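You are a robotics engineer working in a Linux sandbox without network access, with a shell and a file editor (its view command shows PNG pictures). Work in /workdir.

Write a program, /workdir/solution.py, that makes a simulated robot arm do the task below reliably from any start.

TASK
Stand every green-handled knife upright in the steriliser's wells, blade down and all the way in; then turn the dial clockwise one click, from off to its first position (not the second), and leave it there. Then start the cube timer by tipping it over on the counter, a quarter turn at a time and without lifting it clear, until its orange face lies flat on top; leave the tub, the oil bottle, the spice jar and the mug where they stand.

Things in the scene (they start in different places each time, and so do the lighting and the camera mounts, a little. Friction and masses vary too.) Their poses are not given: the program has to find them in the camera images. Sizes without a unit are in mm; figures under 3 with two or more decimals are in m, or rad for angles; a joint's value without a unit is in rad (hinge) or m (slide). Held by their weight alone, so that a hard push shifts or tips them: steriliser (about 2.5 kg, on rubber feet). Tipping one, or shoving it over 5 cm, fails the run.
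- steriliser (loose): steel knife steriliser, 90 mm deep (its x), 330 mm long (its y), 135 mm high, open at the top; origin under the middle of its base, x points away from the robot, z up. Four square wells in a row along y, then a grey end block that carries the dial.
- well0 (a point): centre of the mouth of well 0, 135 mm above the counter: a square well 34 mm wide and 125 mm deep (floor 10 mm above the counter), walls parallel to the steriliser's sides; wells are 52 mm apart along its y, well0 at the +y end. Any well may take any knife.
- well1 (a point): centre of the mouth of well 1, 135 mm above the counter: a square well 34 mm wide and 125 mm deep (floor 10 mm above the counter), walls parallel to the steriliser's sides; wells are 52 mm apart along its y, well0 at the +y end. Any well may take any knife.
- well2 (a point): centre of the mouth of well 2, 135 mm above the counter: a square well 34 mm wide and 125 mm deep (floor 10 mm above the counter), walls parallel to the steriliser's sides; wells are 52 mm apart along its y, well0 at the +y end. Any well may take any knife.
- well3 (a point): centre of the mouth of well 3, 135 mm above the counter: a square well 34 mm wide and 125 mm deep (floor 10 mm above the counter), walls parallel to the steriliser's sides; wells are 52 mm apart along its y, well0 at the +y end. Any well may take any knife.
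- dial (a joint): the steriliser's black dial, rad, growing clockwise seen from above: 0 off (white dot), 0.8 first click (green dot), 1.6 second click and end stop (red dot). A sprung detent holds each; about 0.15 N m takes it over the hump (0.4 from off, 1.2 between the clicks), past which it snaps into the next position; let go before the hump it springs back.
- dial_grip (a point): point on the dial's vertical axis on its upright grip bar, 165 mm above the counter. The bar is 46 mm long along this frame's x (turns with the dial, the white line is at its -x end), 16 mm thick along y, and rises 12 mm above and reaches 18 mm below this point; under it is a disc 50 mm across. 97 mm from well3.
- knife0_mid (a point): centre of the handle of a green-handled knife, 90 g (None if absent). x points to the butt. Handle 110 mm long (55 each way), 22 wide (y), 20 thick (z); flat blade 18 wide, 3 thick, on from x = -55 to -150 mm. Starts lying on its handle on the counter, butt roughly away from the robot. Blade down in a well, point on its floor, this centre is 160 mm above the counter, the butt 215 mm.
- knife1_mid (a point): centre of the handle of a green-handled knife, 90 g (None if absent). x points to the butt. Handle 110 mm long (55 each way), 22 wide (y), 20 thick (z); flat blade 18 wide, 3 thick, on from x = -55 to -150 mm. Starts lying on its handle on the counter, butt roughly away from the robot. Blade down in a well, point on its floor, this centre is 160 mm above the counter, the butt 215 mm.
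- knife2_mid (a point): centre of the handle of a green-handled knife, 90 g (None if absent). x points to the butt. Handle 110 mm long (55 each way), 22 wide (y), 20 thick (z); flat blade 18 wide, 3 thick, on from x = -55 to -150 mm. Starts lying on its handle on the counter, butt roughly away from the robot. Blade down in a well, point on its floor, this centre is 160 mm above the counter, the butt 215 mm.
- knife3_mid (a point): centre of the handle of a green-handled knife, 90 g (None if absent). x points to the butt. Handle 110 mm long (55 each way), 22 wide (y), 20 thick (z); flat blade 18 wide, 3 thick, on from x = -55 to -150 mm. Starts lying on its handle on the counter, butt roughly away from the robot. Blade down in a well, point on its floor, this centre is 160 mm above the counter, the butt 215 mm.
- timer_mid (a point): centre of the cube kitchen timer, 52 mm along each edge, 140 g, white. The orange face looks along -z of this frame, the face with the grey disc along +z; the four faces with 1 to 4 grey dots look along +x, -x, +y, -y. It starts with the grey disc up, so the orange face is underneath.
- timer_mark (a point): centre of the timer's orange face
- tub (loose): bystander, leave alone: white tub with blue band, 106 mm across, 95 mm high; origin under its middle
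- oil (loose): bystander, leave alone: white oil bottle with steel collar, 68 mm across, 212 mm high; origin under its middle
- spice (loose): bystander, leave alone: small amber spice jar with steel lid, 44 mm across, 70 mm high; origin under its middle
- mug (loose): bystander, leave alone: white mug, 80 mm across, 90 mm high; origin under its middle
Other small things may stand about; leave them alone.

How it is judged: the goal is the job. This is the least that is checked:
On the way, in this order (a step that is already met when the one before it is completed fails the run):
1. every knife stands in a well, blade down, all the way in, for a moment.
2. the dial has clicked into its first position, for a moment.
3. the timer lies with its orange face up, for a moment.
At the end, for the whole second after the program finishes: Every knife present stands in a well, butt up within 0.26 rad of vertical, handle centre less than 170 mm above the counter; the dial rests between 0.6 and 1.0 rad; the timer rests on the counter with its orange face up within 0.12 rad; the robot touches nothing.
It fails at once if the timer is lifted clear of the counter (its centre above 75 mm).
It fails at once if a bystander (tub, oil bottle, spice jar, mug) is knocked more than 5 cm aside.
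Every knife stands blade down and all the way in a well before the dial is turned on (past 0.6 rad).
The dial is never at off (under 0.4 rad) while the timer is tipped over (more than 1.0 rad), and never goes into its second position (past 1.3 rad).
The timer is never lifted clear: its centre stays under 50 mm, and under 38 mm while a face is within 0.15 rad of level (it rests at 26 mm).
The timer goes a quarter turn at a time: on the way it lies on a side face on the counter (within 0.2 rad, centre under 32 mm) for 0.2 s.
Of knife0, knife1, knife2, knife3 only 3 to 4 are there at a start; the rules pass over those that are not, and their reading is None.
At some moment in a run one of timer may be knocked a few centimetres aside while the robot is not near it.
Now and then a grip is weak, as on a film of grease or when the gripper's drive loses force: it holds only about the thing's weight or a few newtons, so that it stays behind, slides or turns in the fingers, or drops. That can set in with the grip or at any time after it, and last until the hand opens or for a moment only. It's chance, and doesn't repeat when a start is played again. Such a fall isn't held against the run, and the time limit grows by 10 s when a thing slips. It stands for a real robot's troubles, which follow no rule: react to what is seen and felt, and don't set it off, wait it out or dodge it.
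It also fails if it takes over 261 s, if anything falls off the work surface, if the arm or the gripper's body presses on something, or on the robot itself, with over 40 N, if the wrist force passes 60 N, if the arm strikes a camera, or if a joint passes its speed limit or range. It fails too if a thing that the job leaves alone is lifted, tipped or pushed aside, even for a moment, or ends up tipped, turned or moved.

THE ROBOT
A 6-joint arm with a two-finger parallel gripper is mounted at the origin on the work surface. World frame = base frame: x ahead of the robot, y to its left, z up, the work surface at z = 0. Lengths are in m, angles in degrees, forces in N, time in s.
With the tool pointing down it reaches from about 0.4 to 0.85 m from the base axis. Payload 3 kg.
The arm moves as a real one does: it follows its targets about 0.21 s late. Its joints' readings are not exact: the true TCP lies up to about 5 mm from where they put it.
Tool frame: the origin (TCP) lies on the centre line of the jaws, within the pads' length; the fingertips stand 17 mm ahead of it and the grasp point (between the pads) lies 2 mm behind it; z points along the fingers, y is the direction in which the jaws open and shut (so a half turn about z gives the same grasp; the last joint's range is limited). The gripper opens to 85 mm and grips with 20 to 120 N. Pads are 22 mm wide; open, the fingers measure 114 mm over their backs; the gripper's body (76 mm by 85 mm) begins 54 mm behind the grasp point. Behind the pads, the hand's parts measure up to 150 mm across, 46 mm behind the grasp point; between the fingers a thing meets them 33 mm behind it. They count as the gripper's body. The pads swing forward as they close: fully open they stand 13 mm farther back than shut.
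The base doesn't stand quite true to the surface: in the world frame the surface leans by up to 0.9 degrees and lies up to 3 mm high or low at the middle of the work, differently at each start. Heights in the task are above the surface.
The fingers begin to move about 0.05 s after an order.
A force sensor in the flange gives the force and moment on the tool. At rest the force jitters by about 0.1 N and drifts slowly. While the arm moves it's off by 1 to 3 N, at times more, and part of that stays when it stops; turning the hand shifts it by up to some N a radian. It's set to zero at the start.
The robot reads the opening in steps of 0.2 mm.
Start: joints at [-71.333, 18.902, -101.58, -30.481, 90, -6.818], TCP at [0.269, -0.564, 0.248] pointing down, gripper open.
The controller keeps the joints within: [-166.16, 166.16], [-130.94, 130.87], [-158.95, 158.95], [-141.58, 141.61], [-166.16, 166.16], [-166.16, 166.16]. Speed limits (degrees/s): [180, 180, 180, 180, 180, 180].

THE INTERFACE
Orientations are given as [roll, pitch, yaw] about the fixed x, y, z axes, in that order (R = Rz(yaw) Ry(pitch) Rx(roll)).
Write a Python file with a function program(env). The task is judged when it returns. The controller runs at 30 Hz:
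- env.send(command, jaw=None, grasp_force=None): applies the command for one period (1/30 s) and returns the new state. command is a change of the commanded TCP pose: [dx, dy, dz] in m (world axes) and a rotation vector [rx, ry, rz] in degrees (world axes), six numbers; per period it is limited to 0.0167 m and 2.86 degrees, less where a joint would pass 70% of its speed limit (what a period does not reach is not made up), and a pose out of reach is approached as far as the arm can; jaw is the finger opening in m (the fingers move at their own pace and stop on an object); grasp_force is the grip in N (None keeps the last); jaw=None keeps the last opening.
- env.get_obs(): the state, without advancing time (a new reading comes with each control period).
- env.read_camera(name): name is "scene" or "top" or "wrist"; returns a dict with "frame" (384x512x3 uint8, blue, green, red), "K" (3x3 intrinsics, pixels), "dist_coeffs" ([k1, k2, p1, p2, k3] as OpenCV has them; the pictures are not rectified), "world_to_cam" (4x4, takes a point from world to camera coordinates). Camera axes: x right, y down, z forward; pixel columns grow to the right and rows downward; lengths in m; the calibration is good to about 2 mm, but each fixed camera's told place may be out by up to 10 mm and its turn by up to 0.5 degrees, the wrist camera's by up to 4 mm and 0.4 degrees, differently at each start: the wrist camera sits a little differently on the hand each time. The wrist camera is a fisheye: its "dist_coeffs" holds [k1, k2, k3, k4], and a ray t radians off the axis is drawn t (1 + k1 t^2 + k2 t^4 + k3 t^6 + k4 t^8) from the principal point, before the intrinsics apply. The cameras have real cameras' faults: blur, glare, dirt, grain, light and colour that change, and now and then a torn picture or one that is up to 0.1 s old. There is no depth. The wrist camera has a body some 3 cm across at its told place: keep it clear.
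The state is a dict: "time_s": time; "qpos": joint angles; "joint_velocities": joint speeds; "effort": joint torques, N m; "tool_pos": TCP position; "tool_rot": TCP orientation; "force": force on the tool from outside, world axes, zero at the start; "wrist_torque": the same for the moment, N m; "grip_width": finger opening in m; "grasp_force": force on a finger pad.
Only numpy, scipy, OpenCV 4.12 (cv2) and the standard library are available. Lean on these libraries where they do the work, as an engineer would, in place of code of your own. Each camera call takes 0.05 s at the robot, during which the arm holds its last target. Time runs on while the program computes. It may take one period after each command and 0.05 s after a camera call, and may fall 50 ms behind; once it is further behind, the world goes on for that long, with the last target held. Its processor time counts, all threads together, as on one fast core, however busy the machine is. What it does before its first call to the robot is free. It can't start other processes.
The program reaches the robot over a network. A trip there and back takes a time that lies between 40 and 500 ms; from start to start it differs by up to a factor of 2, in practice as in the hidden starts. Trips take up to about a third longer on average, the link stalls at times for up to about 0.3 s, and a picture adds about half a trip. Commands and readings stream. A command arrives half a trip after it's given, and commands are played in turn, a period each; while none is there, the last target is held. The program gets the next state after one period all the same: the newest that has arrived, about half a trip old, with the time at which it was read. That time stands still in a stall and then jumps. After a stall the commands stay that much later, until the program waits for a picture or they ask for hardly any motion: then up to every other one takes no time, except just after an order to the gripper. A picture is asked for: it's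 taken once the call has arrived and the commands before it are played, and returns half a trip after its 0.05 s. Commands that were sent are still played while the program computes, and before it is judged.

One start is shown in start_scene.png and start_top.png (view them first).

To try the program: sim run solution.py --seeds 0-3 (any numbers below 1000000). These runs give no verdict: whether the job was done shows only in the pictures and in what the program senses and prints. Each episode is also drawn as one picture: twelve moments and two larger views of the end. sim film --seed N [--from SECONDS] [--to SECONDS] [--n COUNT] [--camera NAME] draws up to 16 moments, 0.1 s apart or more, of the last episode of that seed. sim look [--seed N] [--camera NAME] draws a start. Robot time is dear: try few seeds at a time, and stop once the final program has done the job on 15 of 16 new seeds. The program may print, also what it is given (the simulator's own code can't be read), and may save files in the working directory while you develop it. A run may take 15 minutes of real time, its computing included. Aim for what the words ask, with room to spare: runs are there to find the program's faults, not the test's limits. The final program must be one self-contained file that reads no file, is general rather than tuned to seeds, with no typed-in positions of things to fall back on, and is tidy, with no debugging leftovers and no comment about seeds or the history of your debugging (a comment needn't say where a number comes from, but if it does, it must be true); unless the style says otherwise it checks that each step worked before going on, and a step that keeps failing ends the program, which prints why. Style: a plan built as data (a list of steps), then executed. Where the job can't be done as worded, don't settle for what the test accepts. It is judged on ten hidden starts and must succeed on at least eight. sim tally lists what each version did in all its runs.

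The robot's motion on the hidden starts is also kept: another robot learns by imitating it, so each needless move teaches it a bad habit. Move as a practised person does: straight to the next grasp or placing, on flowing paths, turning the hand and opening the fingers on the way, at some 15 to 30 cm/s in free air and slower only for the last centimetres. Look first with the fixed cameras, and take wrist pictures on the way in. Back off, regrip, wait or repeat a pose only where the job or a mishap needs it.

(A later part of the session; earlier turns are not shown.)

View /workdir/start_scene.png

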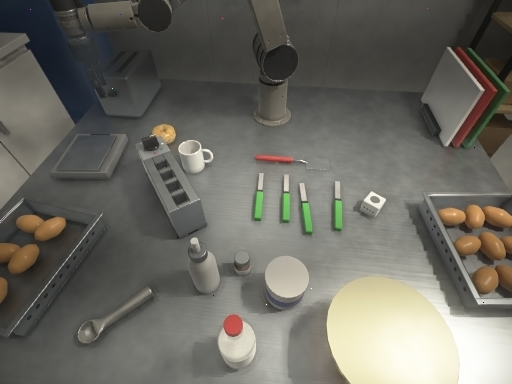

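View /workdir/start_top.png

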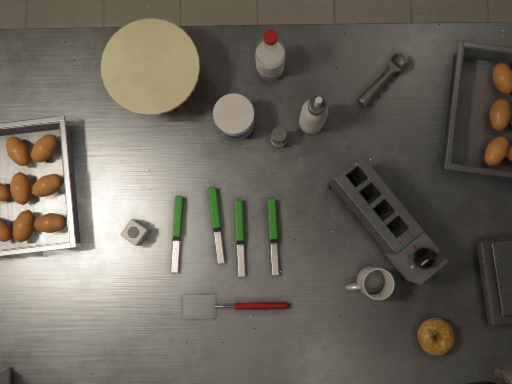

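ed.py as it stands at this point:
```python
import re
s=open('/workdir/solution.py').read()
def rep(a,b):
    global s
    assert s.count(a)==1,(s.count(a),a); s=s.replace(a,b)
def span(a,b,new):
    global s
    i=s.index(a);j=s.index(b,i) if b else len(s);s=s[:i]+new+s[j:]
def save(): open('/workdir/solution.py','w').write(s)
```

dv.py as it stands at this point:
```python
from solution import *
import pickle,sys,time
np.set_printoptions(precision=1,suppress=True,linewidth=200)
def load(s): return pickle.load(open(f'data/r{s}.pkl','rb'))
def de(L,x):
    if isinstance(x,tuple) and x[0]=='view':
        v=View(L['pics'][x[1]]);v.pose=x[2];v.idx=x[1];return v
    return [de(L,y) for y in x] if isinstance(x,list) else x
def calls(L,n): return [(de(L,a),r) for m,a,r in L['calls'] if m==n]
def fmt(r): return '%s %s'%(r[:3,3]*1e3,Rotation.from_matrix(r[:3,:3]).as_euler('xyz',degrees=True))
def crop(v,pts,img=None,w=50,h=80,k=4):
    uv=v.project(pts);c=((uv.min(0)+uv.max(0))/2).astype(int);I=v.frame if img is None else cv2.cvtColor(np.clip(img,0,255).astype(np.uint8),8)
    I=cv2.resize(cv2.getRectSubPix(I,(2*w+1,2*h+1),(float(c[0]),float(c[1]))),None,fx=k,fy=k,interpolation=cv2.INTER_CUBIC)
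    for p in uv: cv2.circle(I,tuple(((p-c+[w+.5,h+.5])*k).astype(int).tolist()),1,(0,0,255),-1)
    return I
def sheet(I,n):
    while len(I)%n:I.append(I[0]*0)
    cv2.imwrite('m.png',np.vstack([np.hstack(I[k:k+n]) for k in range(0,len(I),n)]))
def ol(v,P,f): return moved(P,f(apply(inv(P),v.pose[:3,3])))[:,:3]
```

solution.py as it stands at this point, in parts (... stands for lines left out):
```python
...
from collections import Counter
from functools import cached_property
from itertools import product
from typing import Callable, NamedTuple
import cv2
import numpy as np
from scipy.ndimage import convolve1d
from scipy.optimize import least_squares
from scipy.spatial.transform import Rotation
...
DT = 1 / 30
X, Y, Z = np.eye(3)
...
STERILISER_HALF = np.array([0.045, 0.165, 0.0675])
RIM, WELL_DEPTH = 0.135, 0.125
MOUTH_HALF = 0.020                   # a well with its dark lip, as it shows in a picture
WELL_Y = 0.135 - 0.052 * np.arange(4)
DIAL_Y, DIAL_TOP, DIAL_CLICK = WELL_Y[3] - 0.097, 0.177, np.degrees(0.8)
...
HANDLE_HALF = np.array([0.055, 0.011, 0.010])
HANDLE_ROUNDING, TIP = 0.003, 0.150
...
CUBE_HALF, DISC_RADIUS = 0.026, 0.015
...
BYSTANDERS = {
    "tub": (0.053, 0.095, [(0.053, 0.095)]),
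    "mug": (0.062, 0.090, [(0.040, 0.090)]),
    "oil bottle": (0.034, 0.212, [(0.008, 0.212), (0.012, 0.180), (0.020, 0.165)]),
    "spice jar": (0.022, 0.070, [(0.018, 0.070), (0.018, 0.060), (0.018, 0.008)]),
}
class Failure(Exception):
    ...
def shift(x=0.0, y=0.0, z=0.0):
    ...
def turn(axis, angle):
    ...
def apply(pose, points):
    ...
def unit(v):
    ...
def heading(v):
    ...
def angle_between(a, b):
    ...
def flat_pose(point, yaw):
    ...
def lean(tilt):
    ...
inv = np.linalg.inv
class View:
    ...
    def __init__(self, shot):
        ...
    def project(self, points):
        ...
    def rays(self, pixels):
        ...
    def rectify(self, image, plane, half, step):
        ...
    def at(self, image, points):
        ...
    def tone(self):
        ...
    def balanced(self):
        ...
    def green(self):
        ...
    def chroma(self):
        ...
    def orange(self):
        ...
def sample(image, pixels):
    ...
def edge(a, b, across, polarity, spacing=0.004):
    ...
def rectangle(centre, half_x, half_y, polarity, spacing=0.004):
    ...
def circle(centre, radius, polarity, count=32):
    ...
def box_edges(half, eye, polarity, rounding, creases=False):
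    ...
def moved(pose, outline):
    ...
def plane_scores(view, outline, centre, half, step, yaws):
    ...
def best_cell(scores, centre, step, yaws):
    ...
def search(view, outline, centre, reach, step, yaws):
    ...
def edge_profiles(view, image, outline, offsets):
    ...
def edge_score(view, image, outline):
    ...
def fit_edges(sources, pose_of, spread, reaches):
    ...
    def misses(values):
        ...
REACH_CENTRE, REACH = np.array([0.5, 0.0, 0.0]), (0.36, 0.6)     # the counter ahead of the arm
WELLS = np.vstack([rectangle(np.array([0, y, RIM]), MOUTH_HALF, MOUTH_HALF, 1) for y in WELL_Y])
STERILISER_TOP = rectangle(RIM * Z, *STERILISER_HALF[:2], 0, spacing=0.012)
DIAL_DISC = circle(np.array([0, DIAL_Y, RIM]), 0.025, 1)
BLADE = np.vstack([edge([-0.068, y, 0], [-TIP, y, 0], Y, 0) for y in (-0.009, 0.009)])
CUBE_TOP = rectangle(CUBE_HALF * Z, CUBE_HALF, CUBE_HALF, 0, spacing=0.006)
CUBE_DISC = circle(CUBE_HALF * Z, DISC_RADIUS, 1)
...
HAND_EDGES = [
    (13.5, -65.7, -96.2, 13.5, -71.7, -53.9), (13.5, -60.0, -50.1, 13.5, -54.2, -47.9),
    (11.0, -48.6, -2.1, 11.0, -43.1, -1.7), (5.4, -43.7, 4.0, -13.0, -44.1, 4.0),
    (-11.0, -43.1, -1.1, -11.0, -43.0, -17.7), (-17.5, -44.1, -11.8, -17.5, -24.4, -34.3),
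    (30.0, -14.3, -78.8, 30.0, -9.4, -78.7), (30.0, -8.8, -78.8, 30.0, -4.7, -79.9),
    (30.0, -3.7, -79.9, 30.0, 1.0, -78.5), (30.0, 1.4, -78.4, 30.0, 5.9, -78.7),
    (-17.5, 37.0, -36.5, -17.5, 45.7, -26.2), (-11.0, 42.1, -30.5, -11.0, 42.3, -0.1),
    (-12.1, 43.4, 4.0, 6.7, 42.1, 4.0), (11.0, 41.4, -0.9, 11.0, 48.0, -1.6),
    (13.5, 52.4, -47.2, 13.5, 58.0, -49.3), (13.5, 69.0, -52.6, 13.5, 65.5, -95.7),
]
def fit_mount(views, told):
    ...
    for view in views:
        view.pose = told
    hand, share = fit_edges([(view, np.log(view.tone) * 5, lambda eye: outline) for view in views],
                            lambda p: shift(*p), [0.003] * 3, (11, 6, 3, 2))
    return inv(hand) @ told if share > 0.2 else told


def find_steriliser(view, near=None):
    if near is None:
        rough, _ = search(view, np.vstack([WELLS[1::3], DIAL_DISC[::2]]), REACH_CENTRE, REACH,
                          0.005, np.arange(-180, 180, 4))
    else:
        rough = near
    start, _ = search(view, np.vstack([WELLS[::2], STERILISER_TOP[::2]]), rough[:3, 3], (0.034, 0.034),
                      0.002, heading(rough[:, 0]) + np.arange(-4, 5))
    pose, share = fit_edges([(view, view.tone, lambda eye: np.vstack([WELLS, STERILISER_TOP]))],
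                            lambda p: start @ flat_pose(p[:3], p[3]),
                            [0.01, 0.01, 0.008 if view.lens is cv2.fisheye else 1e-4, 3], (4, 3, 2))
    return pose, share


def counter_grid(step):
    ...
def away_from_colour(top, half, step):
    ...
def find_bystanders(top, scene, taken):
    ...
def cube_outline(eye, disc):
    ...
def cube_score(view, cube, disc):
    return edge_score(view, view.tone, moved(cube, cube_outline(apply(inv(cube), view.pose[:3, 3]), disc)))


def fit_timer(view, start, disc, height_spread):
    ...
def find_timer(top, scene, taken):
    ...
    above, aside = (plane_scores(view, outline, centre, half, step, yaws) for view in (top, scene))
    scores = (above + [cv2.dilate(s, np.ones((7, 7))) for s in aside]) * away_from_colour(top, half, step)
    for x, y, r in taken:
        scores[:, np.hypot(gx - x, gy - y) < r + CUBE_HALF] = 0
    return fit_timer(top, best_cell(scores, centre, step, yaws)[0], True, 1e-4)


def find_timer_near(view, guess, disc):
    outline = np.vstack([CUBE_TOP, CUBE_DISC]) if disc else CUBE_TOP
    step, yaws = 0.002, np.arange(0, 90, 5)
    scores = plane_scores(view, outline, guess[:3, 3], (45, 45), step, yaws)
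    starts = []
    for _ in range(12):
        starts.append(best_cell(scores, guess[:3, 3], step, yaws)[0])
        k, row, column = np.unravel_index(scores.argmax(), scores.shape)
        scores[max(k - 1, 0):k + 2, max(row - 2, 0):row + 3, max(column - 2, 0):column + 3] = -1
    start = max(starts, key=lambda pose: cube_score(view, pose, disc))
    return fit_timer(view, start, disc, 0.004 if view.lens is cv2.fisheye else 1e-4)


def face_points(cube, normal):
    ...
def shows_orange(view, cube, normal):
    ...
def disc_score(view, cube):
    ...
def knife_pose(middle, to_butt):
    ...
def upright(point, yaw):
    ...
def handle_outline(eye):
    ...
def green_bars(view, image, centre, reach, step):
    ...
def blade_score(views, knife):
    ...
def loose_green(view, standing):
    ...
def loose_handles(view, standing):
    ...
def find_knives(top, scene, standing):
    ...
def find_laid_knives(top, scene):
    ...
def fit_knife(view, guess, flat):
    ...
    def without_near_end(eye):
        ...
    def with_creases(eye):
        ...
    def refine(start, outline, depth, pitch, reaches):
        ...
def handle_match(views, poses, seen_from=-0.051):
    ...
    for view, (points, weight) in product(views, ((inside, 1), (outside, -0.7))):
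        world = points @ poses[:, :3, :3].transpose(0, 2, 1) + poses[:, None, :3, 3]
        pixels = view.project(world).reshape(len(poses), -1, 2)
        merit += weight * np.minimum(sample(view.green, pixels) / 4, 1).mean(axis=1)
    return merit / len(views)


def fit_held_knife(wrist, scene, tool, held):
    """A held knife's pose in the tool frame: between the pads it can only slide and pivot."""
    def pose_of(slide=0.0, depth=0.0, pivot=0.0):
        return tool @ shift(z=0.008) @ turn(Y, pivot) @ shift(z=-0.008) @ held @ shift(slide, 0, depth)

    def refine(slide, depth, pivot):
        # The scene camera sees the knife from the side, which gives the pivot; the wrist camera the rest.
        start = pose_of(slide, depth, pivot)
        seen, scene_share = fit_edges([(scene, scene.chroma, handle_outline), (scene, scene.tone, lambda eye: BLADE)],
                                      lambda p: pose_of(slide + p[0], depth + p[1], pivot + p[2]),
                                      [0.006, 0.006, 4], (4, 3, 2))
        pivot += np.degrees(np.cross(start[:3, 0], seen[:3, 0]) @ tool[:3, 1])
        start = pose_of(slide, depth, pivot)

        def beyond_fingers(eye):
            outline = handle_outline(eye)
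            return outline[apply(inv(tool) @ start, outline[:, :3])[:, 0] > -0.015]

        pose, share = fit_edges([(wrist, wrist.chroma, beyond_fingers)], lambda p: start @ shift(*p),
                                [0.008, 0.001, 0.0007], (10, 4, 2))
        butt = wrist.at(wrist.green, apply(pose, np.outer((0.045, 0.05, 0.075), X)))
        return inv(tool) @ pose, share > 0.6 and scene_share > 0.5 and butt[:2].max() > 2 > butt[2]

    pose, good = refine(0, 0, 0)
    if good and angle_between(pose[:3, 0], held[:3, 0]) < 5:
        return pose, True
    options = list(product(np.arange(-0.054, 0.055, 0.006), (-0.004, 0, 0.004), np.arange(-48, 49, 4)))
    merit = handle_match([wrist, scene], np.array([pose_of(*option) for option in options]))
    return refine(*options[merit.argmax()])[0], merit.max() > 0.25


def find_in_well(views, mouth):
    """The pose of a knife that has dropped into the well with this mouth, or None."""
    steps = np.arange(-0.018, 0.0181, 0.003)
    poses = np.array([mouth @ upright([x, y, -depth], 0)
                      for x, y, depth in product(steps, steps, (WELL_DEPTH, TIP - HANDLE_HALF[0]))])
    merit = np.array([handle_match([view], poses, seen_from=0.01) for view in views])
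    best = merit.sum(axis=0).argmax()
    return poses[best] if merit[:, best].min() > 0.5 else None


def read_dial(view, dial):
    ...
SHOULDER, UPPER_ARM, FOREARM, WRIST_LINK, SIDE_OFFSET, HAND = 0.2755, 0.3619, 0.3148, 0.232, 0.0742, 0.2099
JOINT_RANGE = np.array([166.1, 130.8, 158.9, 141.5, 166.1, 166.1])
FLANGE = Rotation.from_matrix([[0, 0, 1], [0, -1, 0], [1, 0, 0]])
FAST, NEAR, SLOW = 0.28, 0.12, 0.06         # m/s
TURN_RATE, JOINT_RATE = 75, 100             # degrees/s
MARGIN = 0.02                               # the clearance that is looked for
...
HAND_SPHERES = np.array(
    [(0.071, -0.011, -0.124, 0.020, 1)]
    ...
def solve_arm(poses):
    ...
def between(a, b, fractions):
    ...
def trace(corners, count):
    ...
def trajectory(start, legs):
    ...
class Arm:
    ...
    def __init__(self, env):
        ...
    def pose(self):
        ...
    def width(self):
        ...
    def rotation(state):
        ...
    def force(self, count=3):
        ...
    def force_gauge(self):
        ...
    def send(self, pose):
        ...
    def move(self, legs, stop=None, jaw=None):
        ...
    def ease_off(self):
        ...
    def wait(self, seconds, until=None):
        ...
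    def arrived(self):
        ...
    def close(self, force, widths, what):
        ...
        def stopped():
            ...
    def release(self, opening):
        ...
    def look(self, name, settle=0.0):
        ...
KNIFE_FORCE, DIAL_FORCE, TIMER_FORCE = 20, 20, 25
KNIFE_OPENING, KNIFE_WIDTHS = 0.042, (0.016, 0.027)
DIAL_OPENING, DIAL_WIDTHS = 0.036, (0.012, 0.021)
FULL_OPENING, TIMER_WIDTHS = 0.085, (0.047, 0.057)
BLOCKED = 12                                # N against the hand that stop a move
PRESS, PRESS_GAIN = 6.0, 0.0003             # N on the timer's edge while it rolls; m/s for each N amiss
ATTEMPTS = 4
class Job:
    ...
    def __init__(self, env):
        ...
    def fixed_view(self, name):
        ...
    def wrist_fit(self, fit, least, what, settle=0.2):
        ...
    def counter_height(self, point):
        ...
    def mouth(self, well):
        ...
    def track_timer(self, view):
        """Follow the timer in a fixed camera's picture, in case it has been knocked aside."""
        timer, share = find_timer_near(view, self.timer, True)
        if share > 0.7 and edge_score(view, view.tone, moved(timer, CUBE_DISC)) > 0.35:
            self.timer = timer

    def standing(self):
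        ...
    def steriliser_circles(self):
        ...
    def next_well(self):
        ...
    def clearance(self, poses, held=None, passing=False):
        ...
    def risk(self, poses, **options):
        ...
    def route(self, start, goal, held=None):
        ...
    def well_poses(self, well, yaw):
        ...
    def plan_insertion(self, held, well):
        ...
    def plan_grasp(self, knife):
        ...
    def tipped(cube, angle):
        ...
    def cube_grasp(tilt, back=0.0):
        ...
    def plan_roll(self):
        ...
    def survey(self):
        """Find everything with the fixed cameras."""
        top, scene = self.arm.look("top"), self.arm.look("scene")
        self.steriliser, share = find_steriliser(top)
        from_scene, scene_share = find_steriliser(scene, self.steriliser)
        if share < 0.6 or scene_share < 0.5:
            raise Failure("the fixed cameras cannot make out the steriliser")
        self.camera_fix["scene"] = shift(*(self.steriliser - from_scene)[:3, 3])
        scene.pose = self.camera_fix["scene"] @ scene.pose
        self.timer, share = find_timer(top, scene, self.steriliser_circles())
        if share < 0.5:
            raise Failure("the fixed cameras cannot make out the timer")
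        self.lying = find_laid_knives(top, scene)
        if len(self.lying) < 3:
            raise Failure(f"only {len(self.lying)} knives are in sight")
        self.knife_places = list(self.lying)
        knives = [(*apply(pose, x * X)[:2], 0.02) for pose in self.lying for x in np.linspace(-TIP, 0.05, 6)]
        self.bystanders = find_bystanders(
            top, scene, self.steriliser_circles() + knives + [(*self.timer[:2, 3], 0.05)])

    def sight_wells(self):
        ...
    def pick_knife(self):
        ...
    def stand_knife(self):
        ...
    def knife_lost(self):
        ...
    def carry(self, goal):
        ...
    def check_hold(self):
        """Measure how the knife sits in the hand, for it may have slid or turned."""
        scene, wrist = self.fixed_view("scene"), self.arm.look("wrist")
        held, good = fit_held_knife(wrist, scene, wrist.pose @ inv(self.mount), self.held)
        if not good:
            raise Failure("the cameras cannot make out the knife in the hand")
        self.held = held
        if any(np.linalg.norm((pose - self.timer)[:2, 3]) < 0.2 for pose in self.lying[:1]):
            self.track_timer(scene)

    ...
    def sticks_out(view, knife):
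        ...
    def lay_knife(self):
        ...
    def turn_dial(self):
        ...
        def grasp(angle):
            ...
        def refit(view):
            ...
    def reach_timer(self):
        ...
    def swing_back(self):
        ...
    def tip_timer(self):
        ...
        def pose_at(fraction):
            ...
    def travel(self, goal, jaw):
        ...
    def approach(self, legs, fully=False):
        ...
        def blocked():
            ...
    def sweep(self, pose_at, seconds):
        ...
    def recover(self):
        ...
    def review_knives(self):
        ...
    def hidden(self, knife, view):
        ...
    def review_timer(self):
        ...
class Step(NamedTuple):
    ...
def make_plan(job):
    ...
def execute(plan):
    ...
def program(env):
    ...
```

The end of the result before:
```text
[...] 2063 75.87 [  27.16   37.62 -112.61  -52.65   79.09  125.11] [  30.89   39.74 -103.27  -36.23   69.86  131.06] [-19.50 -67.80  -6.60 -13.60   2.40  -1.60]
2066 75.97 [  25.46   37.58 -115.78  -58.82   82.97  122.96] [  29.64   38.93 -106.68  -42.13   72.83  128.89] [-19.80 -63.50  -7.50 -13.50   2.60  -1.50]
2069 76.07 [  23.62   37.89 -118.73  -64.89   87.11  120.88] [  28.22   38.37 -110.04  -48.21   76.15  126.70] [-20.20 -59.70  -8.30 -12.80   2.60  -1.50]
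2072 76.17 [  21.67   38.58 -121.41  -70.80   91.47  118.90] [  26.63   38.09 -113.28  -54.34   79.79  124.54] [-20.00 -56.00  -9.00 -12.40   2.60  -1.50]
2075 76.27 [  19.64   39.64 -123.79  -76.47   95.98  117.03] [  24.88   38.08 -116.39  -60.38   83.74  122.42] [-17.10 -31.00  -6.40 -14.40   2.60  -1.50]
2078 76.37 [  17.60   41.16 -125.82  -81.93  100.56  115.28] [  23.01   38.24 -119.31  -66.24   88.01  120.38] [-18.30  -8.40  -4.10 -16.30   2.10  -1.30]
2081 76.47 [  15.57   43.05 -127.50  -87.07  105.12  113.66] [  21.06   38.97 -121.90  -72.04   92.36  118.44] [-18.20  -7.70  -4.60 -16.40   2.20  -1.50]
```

```bash
cd /workdir; python3 - <<'E'
from ed import *
span("def fit_held_knife","def find_in_well",'''def slipped(held, slide=0.0, depth=0.0, pivot=0.0):
    """A held knife's pose in the tool frame after it has slid and pivoted between the pads."""
    return shift(z=0.008) @ turn(Y, pivot) @ shift(z=-0.008) @ held @ shift(slide, 0, depth)


def fit_held_knife(wrist, tool, held):
    """Refine a held knife's pose in the tool frame; also says whether both ends were where it puts them."""
    pose, share = fit_edges([(wrist, wrist.chroma, handle_outline)],
                            lambda p: tool @ slipped(held, *p[:3]) @ shift(y=p[3]),
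                            [0.005, 0.0005, 3, 0.001], (9, 4, 2))
    side = np.sign(apply(inv(pose), wrist.pose[:3, 3])[2])
    probes = np.multiply([(0.048, 0, 0), (-0.043, 0, 0.01), (0.063, 0, -0.01), (-0.07, 0, 0.011)], [1, 1, side])
    green = wrist.at(wrist.green, apply(pose, probes))
    held = inv(tool) @ pose
    held[1, 3] = 0
    return held, share > 0.5 and bool(np.all(green[:2] > 2 * green[2:] + 0.5))


def find_held_knife(views, tool, held):
    """A held knife's rough pose in the tool frame after a large slip, and how well it matches."""
    options = np.array([slipped(held, *option) for option in product(
        np.arange(-0.056, 0.057, 0.004), (-0.004, 0, 0.004), np.arange(-48, 49, 3))])
    merit = handle_match(views, tool @ options)
    return options[merit.argmax()], merit.max()


''')
rep("""    return edge_score(view, view.tone, moved(cube, cube_outline(apply(inv(cube), view.pose[:3, 3]), disc)))
""","""    parts = [cube_outline(apply(inv(cube), view.pose[:3, 3]), False)] + [CUBE_DISC] * disc
    return sum(edge_score(view, view.tone, moved(cube, part)) for part in parts)
""")
save()
E
cat > t4.py <<'E'
from dv import *
I=[];J=[]
for s in map(int,sys.argv[1:]):
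  L=load(s);print('seed',s)
  for a,r in calls(L,'fit_held_knife'):
    w,sc,T,h=a;k,g=fit_held_knife(w,T,h);t=time.time();f,m=find_held_knife([w,sc],T,h);t=time.time()-t;k2,g2=fit_held_knife(w,T,f)
    print(w.idx,fmt(inv(h)@k),g,fmt(inv(h)@f),'%.2f %.2f'%(m,t),fmt(inv(h)@k2),g2, [fit_held_knife(w,T,slipped(h,*o))[1] for o in((.02,0,0),(-.02,0,0),(0,0,15),(0,0,-15))])
  S=calls(L,'find_steriliser')[-1][1][0];a,m=calls(L,'fit_mount')[0];fix=inv(a[1])@m
  n=0
  for i,e in L['ev']:
    if e.startswith('done: stand'):
      p=[p for p in L['pics'] if p['i']<i][-1];v=View(p);v.pose=v.pose@fix;T=v.pose@inv(m);n+=1
      O=np.vstack([WELLS,STERILISER_TOP]);O=O[(O[:,0]>0.002)&(np.abs(O[:,1]-WELL_Y[n-1])>.025)];O=O[v.at(cv2.dilate(v.green,np.ones((7,7))),apply(S,O[:,:3]))<2]
      P,sh=fit_edges([(v,v.tone,lambda e:O)],lambda p:S@shift(*p),[.004,.004,.002],(6,3,2));print('   seated',n,(inv(S)@P)[:3,3]*1e3,'%.2f'%sh,len(O))
  for a,r in calls(L,'find_timer_near'):
    if a[0].lens is cv2.fisheye:
      k,sh=find_timer_near(*a);print('   timer',fmt(k),'%.2f'%sh,'%.2f'%edge_score(a[0],a[0].tone,moved(k,CUBE_DISC)));I.append(crop(a[0],ol(a[0],k,lambda e:cube_outline(e,True)),w=55,h=55))
sheet(I,3)
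E
python3 t4.py 0 1 2 3
```

View /workdir/m.png

```text
seed 0
11 [ 0.  -0.  -0.2] [ 0.  -0.9 -0. ] False [ 4. -0.  4.] [-0.  0.  0.] 0.78 0.16 [ 4.5 -0.   3.7] [ 0.  -1.9  0. ] False [True, False, False, False]
13 [11.5 -1.3  0.5] [ 0.  -4.9  0. ] True [13.   0.  -2.9] [ 0. -6.  0.] 0.85 0.14 [ 8.2 -1.3 -3.4] [ 0.  -3.9  0. ] True [True, False, False, False]
17 [ 0.9  0.  -0.2] [-0.  -0.2 -0. ] True [ 8. -0.  4.] [0. 0. 0.] 0.73 0.14 [7.6 0.  3.6] [-0.  -0.9 -0. ] True [False, True, True, True]
26 [ 1.3 -0.  -0.2] [-0.  -0.4  0. ] True [4. 0. 0.] [ 0.  0. -0.] 0.77 0.14 [ 1.5 -0.  -0.2] [-0.  -0.4  0. ] True [True, True, True, False]
30 [ 0.8 -0.  -0.1] [-0. -0. -0.] True [8. 0. 4.] [-0.  0. -0.] 0.75 0.14 [ 7.5 -0.   3.6] [-0.  -0.8 -0. ] True [True, True, True, True]
   seated 1 [-0.8  0.2 -2.9] 0.75 85
   seated 2 [-0.8  0.9 -1.4] 0.75 68
   seated 3 [-0.3  0.5 -1.1] 0.71 51
   seated 4 [ 0.2  0.6 -1.1] 0.69 39
   timer [436.  378.4  32.4] [ 0.   0.  23.9] 0.32 0.43
   timer [435.7 382.7  31.6] [ 0.  0. 30.] 0.31 0.46
   timer [502.1 311.6  33.1] [ 0.   0.  82.8] 0.61 0.64
seed 1
6 [ 1.3 -0.  -0. ] [-0.   0.2  0. ] True [ 7.9 -0.   4. ] [-0.  3. -0.] 0.70 0.13 [ 7.6 -0.   3.6] [-0.  -0.4  0. ] True [True, True, True, True]
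10 [ 1.5 -0.  -0. ] [0.  0.3 0. ] True [15.8 -0.   3.6] [-0.  3. -0.] 0.72 0.13 [ 8.7 -0.   3.7] [-0.  -0.1  0. ] True [True, True, True, True]
14 [ 1.9  0.  -0.1] [0.  0.1 0. ] True [15.9  0.   4.2] [-0.  3. -0.] 0.68 0.15 [9.5 0.  3.6] [-0.  -0.5  0. ] True [True, True, True, False]
   seated 1 [-0.8  1.4 -1.9] 0.88 85
   seated 2 [-0.5  1.4 -1.4] 0.83 70
   seated 3 [-0.1  0.8 -0. ] 0.75 53
   timer [491.2 338.7  27.3] [0.  0.  5.2] 0.95 0.85
seed 2
6 [ 0.6  0.  -0.1] [ 0.  -0.6 -0. ] True [ 7.6 -0.  -0.5] [-0.  3. -0.] 0.77 0.14 [ 0.9  0.  -0. ] [ 0.  -0.5 -0. ] True [True, True, True, True]
10 [ 0.7  0.  -0.3] [-0.  -0.6  0. ] True [3.6 0.  0.3] [-0.  3. -0.] 0.79 0.14 [ 0.9  0.  -0.2] [-0.  -0.5  0. ] True [True, True, True, True]
12 [13.8 -0.6 -0.3] [ 0.  -4.2  0. ] True [12.6  0.  -3.9] [ 0. -3.  0.] 0.82 0.14 [ 9.  -0.6 -4. ] [ 0. -4.  0.] True [True, False, False, False]
   seated 1 [-1.4  0.4 -4.2] 0.74 85
seed 3
6 [-0.5 -0.  -0.1] [ 0.  -0.2 -0. ] True [8. 0. 4.] [-0.  0.  0.] 0.81 0.15 [6.2 0.  3.6] [ 0.  -1.2 -0. ] True [False, True, False, True]
10 [-1.3  0.   0.1] [0.  0.2 0. ] True [8. 0. 4.] [ 0.  0. -0.] 0.76 0.15 [5.5 0.  3.7] [ 0.  -0.8  0. ] True [True, True, False, True]
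14 [-2.7 -0.   0.2] [ 0.   0.1 -0. ] True [ 7.5 -0.   4.1] [-0.  9. -0.] 0.65 0.15 [6.3 0.  3.7] [ 0.  -0.1 -0. ] True [True, True, False, True]
   seated 1 [-0.3  0.1 -4. ] 0.75 85
   seated 2 [-0.1  1.4 -2.2] 0.78 68
   seated 3 [-0.2  1.4 -0.9] 0.65 49
   timer [468.5 365.9  23.2] [0.  0.  7.4] 0.99 0.85
```

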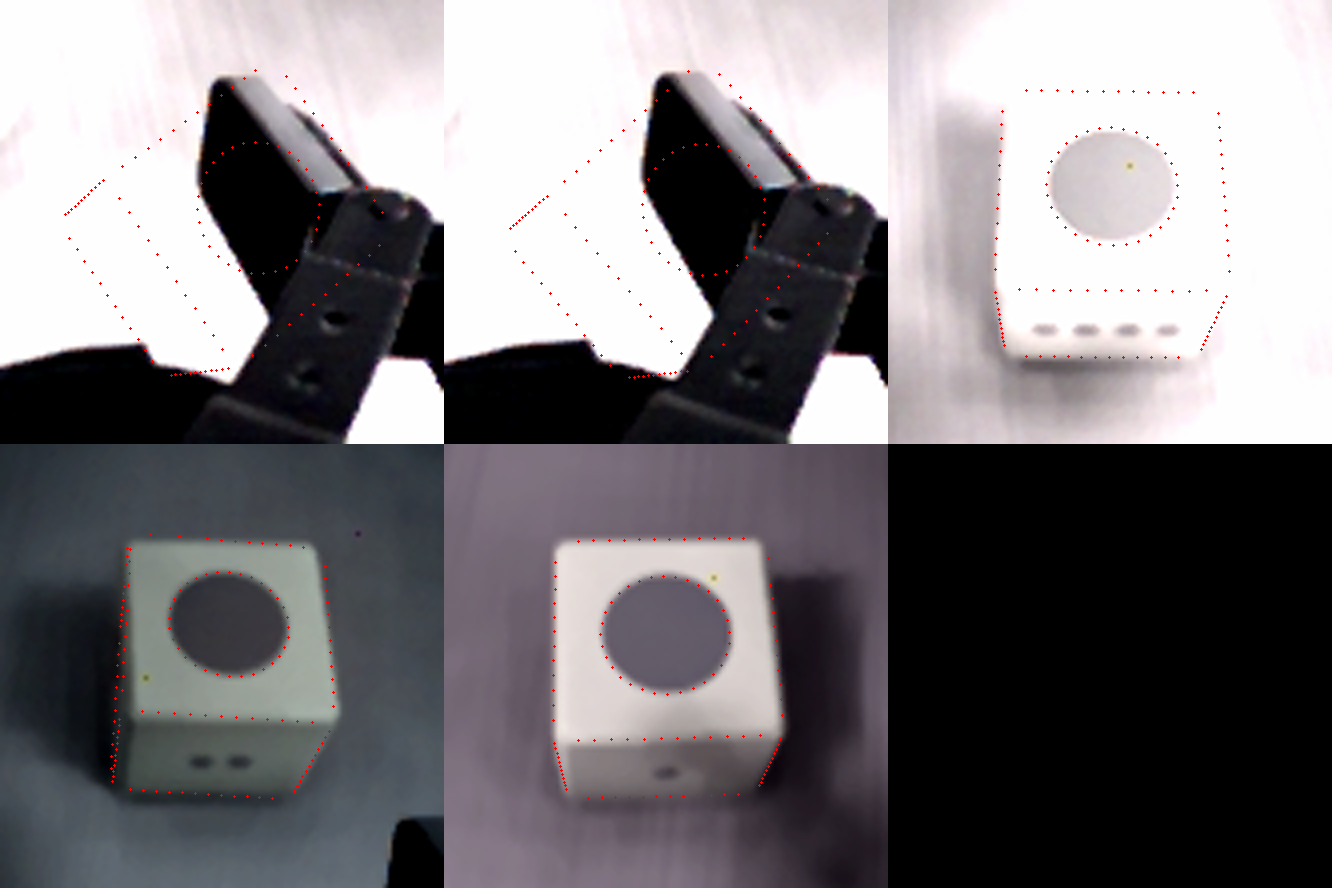

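```bash
cd /workdir; python3 -c "
from dv import *
I=[]
for s,ks in ((2,(7,9,10,11,12)),(1,(11,15,16,17)),(3,(11,15,16,17)),(0,(18,27,31))):
  L=load(s)
  for k in ks:
    p=L['pics'][k];f=p['frame']
    if p['name']=='scene':f=cv2.resize(f[110:230,90:250],(512,384))
    if p['name']=='top':f=cv2.resize(f[140:290,290:490],(512,384))
    I.append(cv2.putText((255*(f/255)**.7).astype(np.uint8),f'{s}:{k}',(5,25),0,.8,(0,0,255),2))
sheet(I,4)"; sim film --seed 2 --from 11 --to 14 --n 12 --camera wrist
```

View /workdir/m.png

```text
picture: /workdir/pics/part_1_2.png
```

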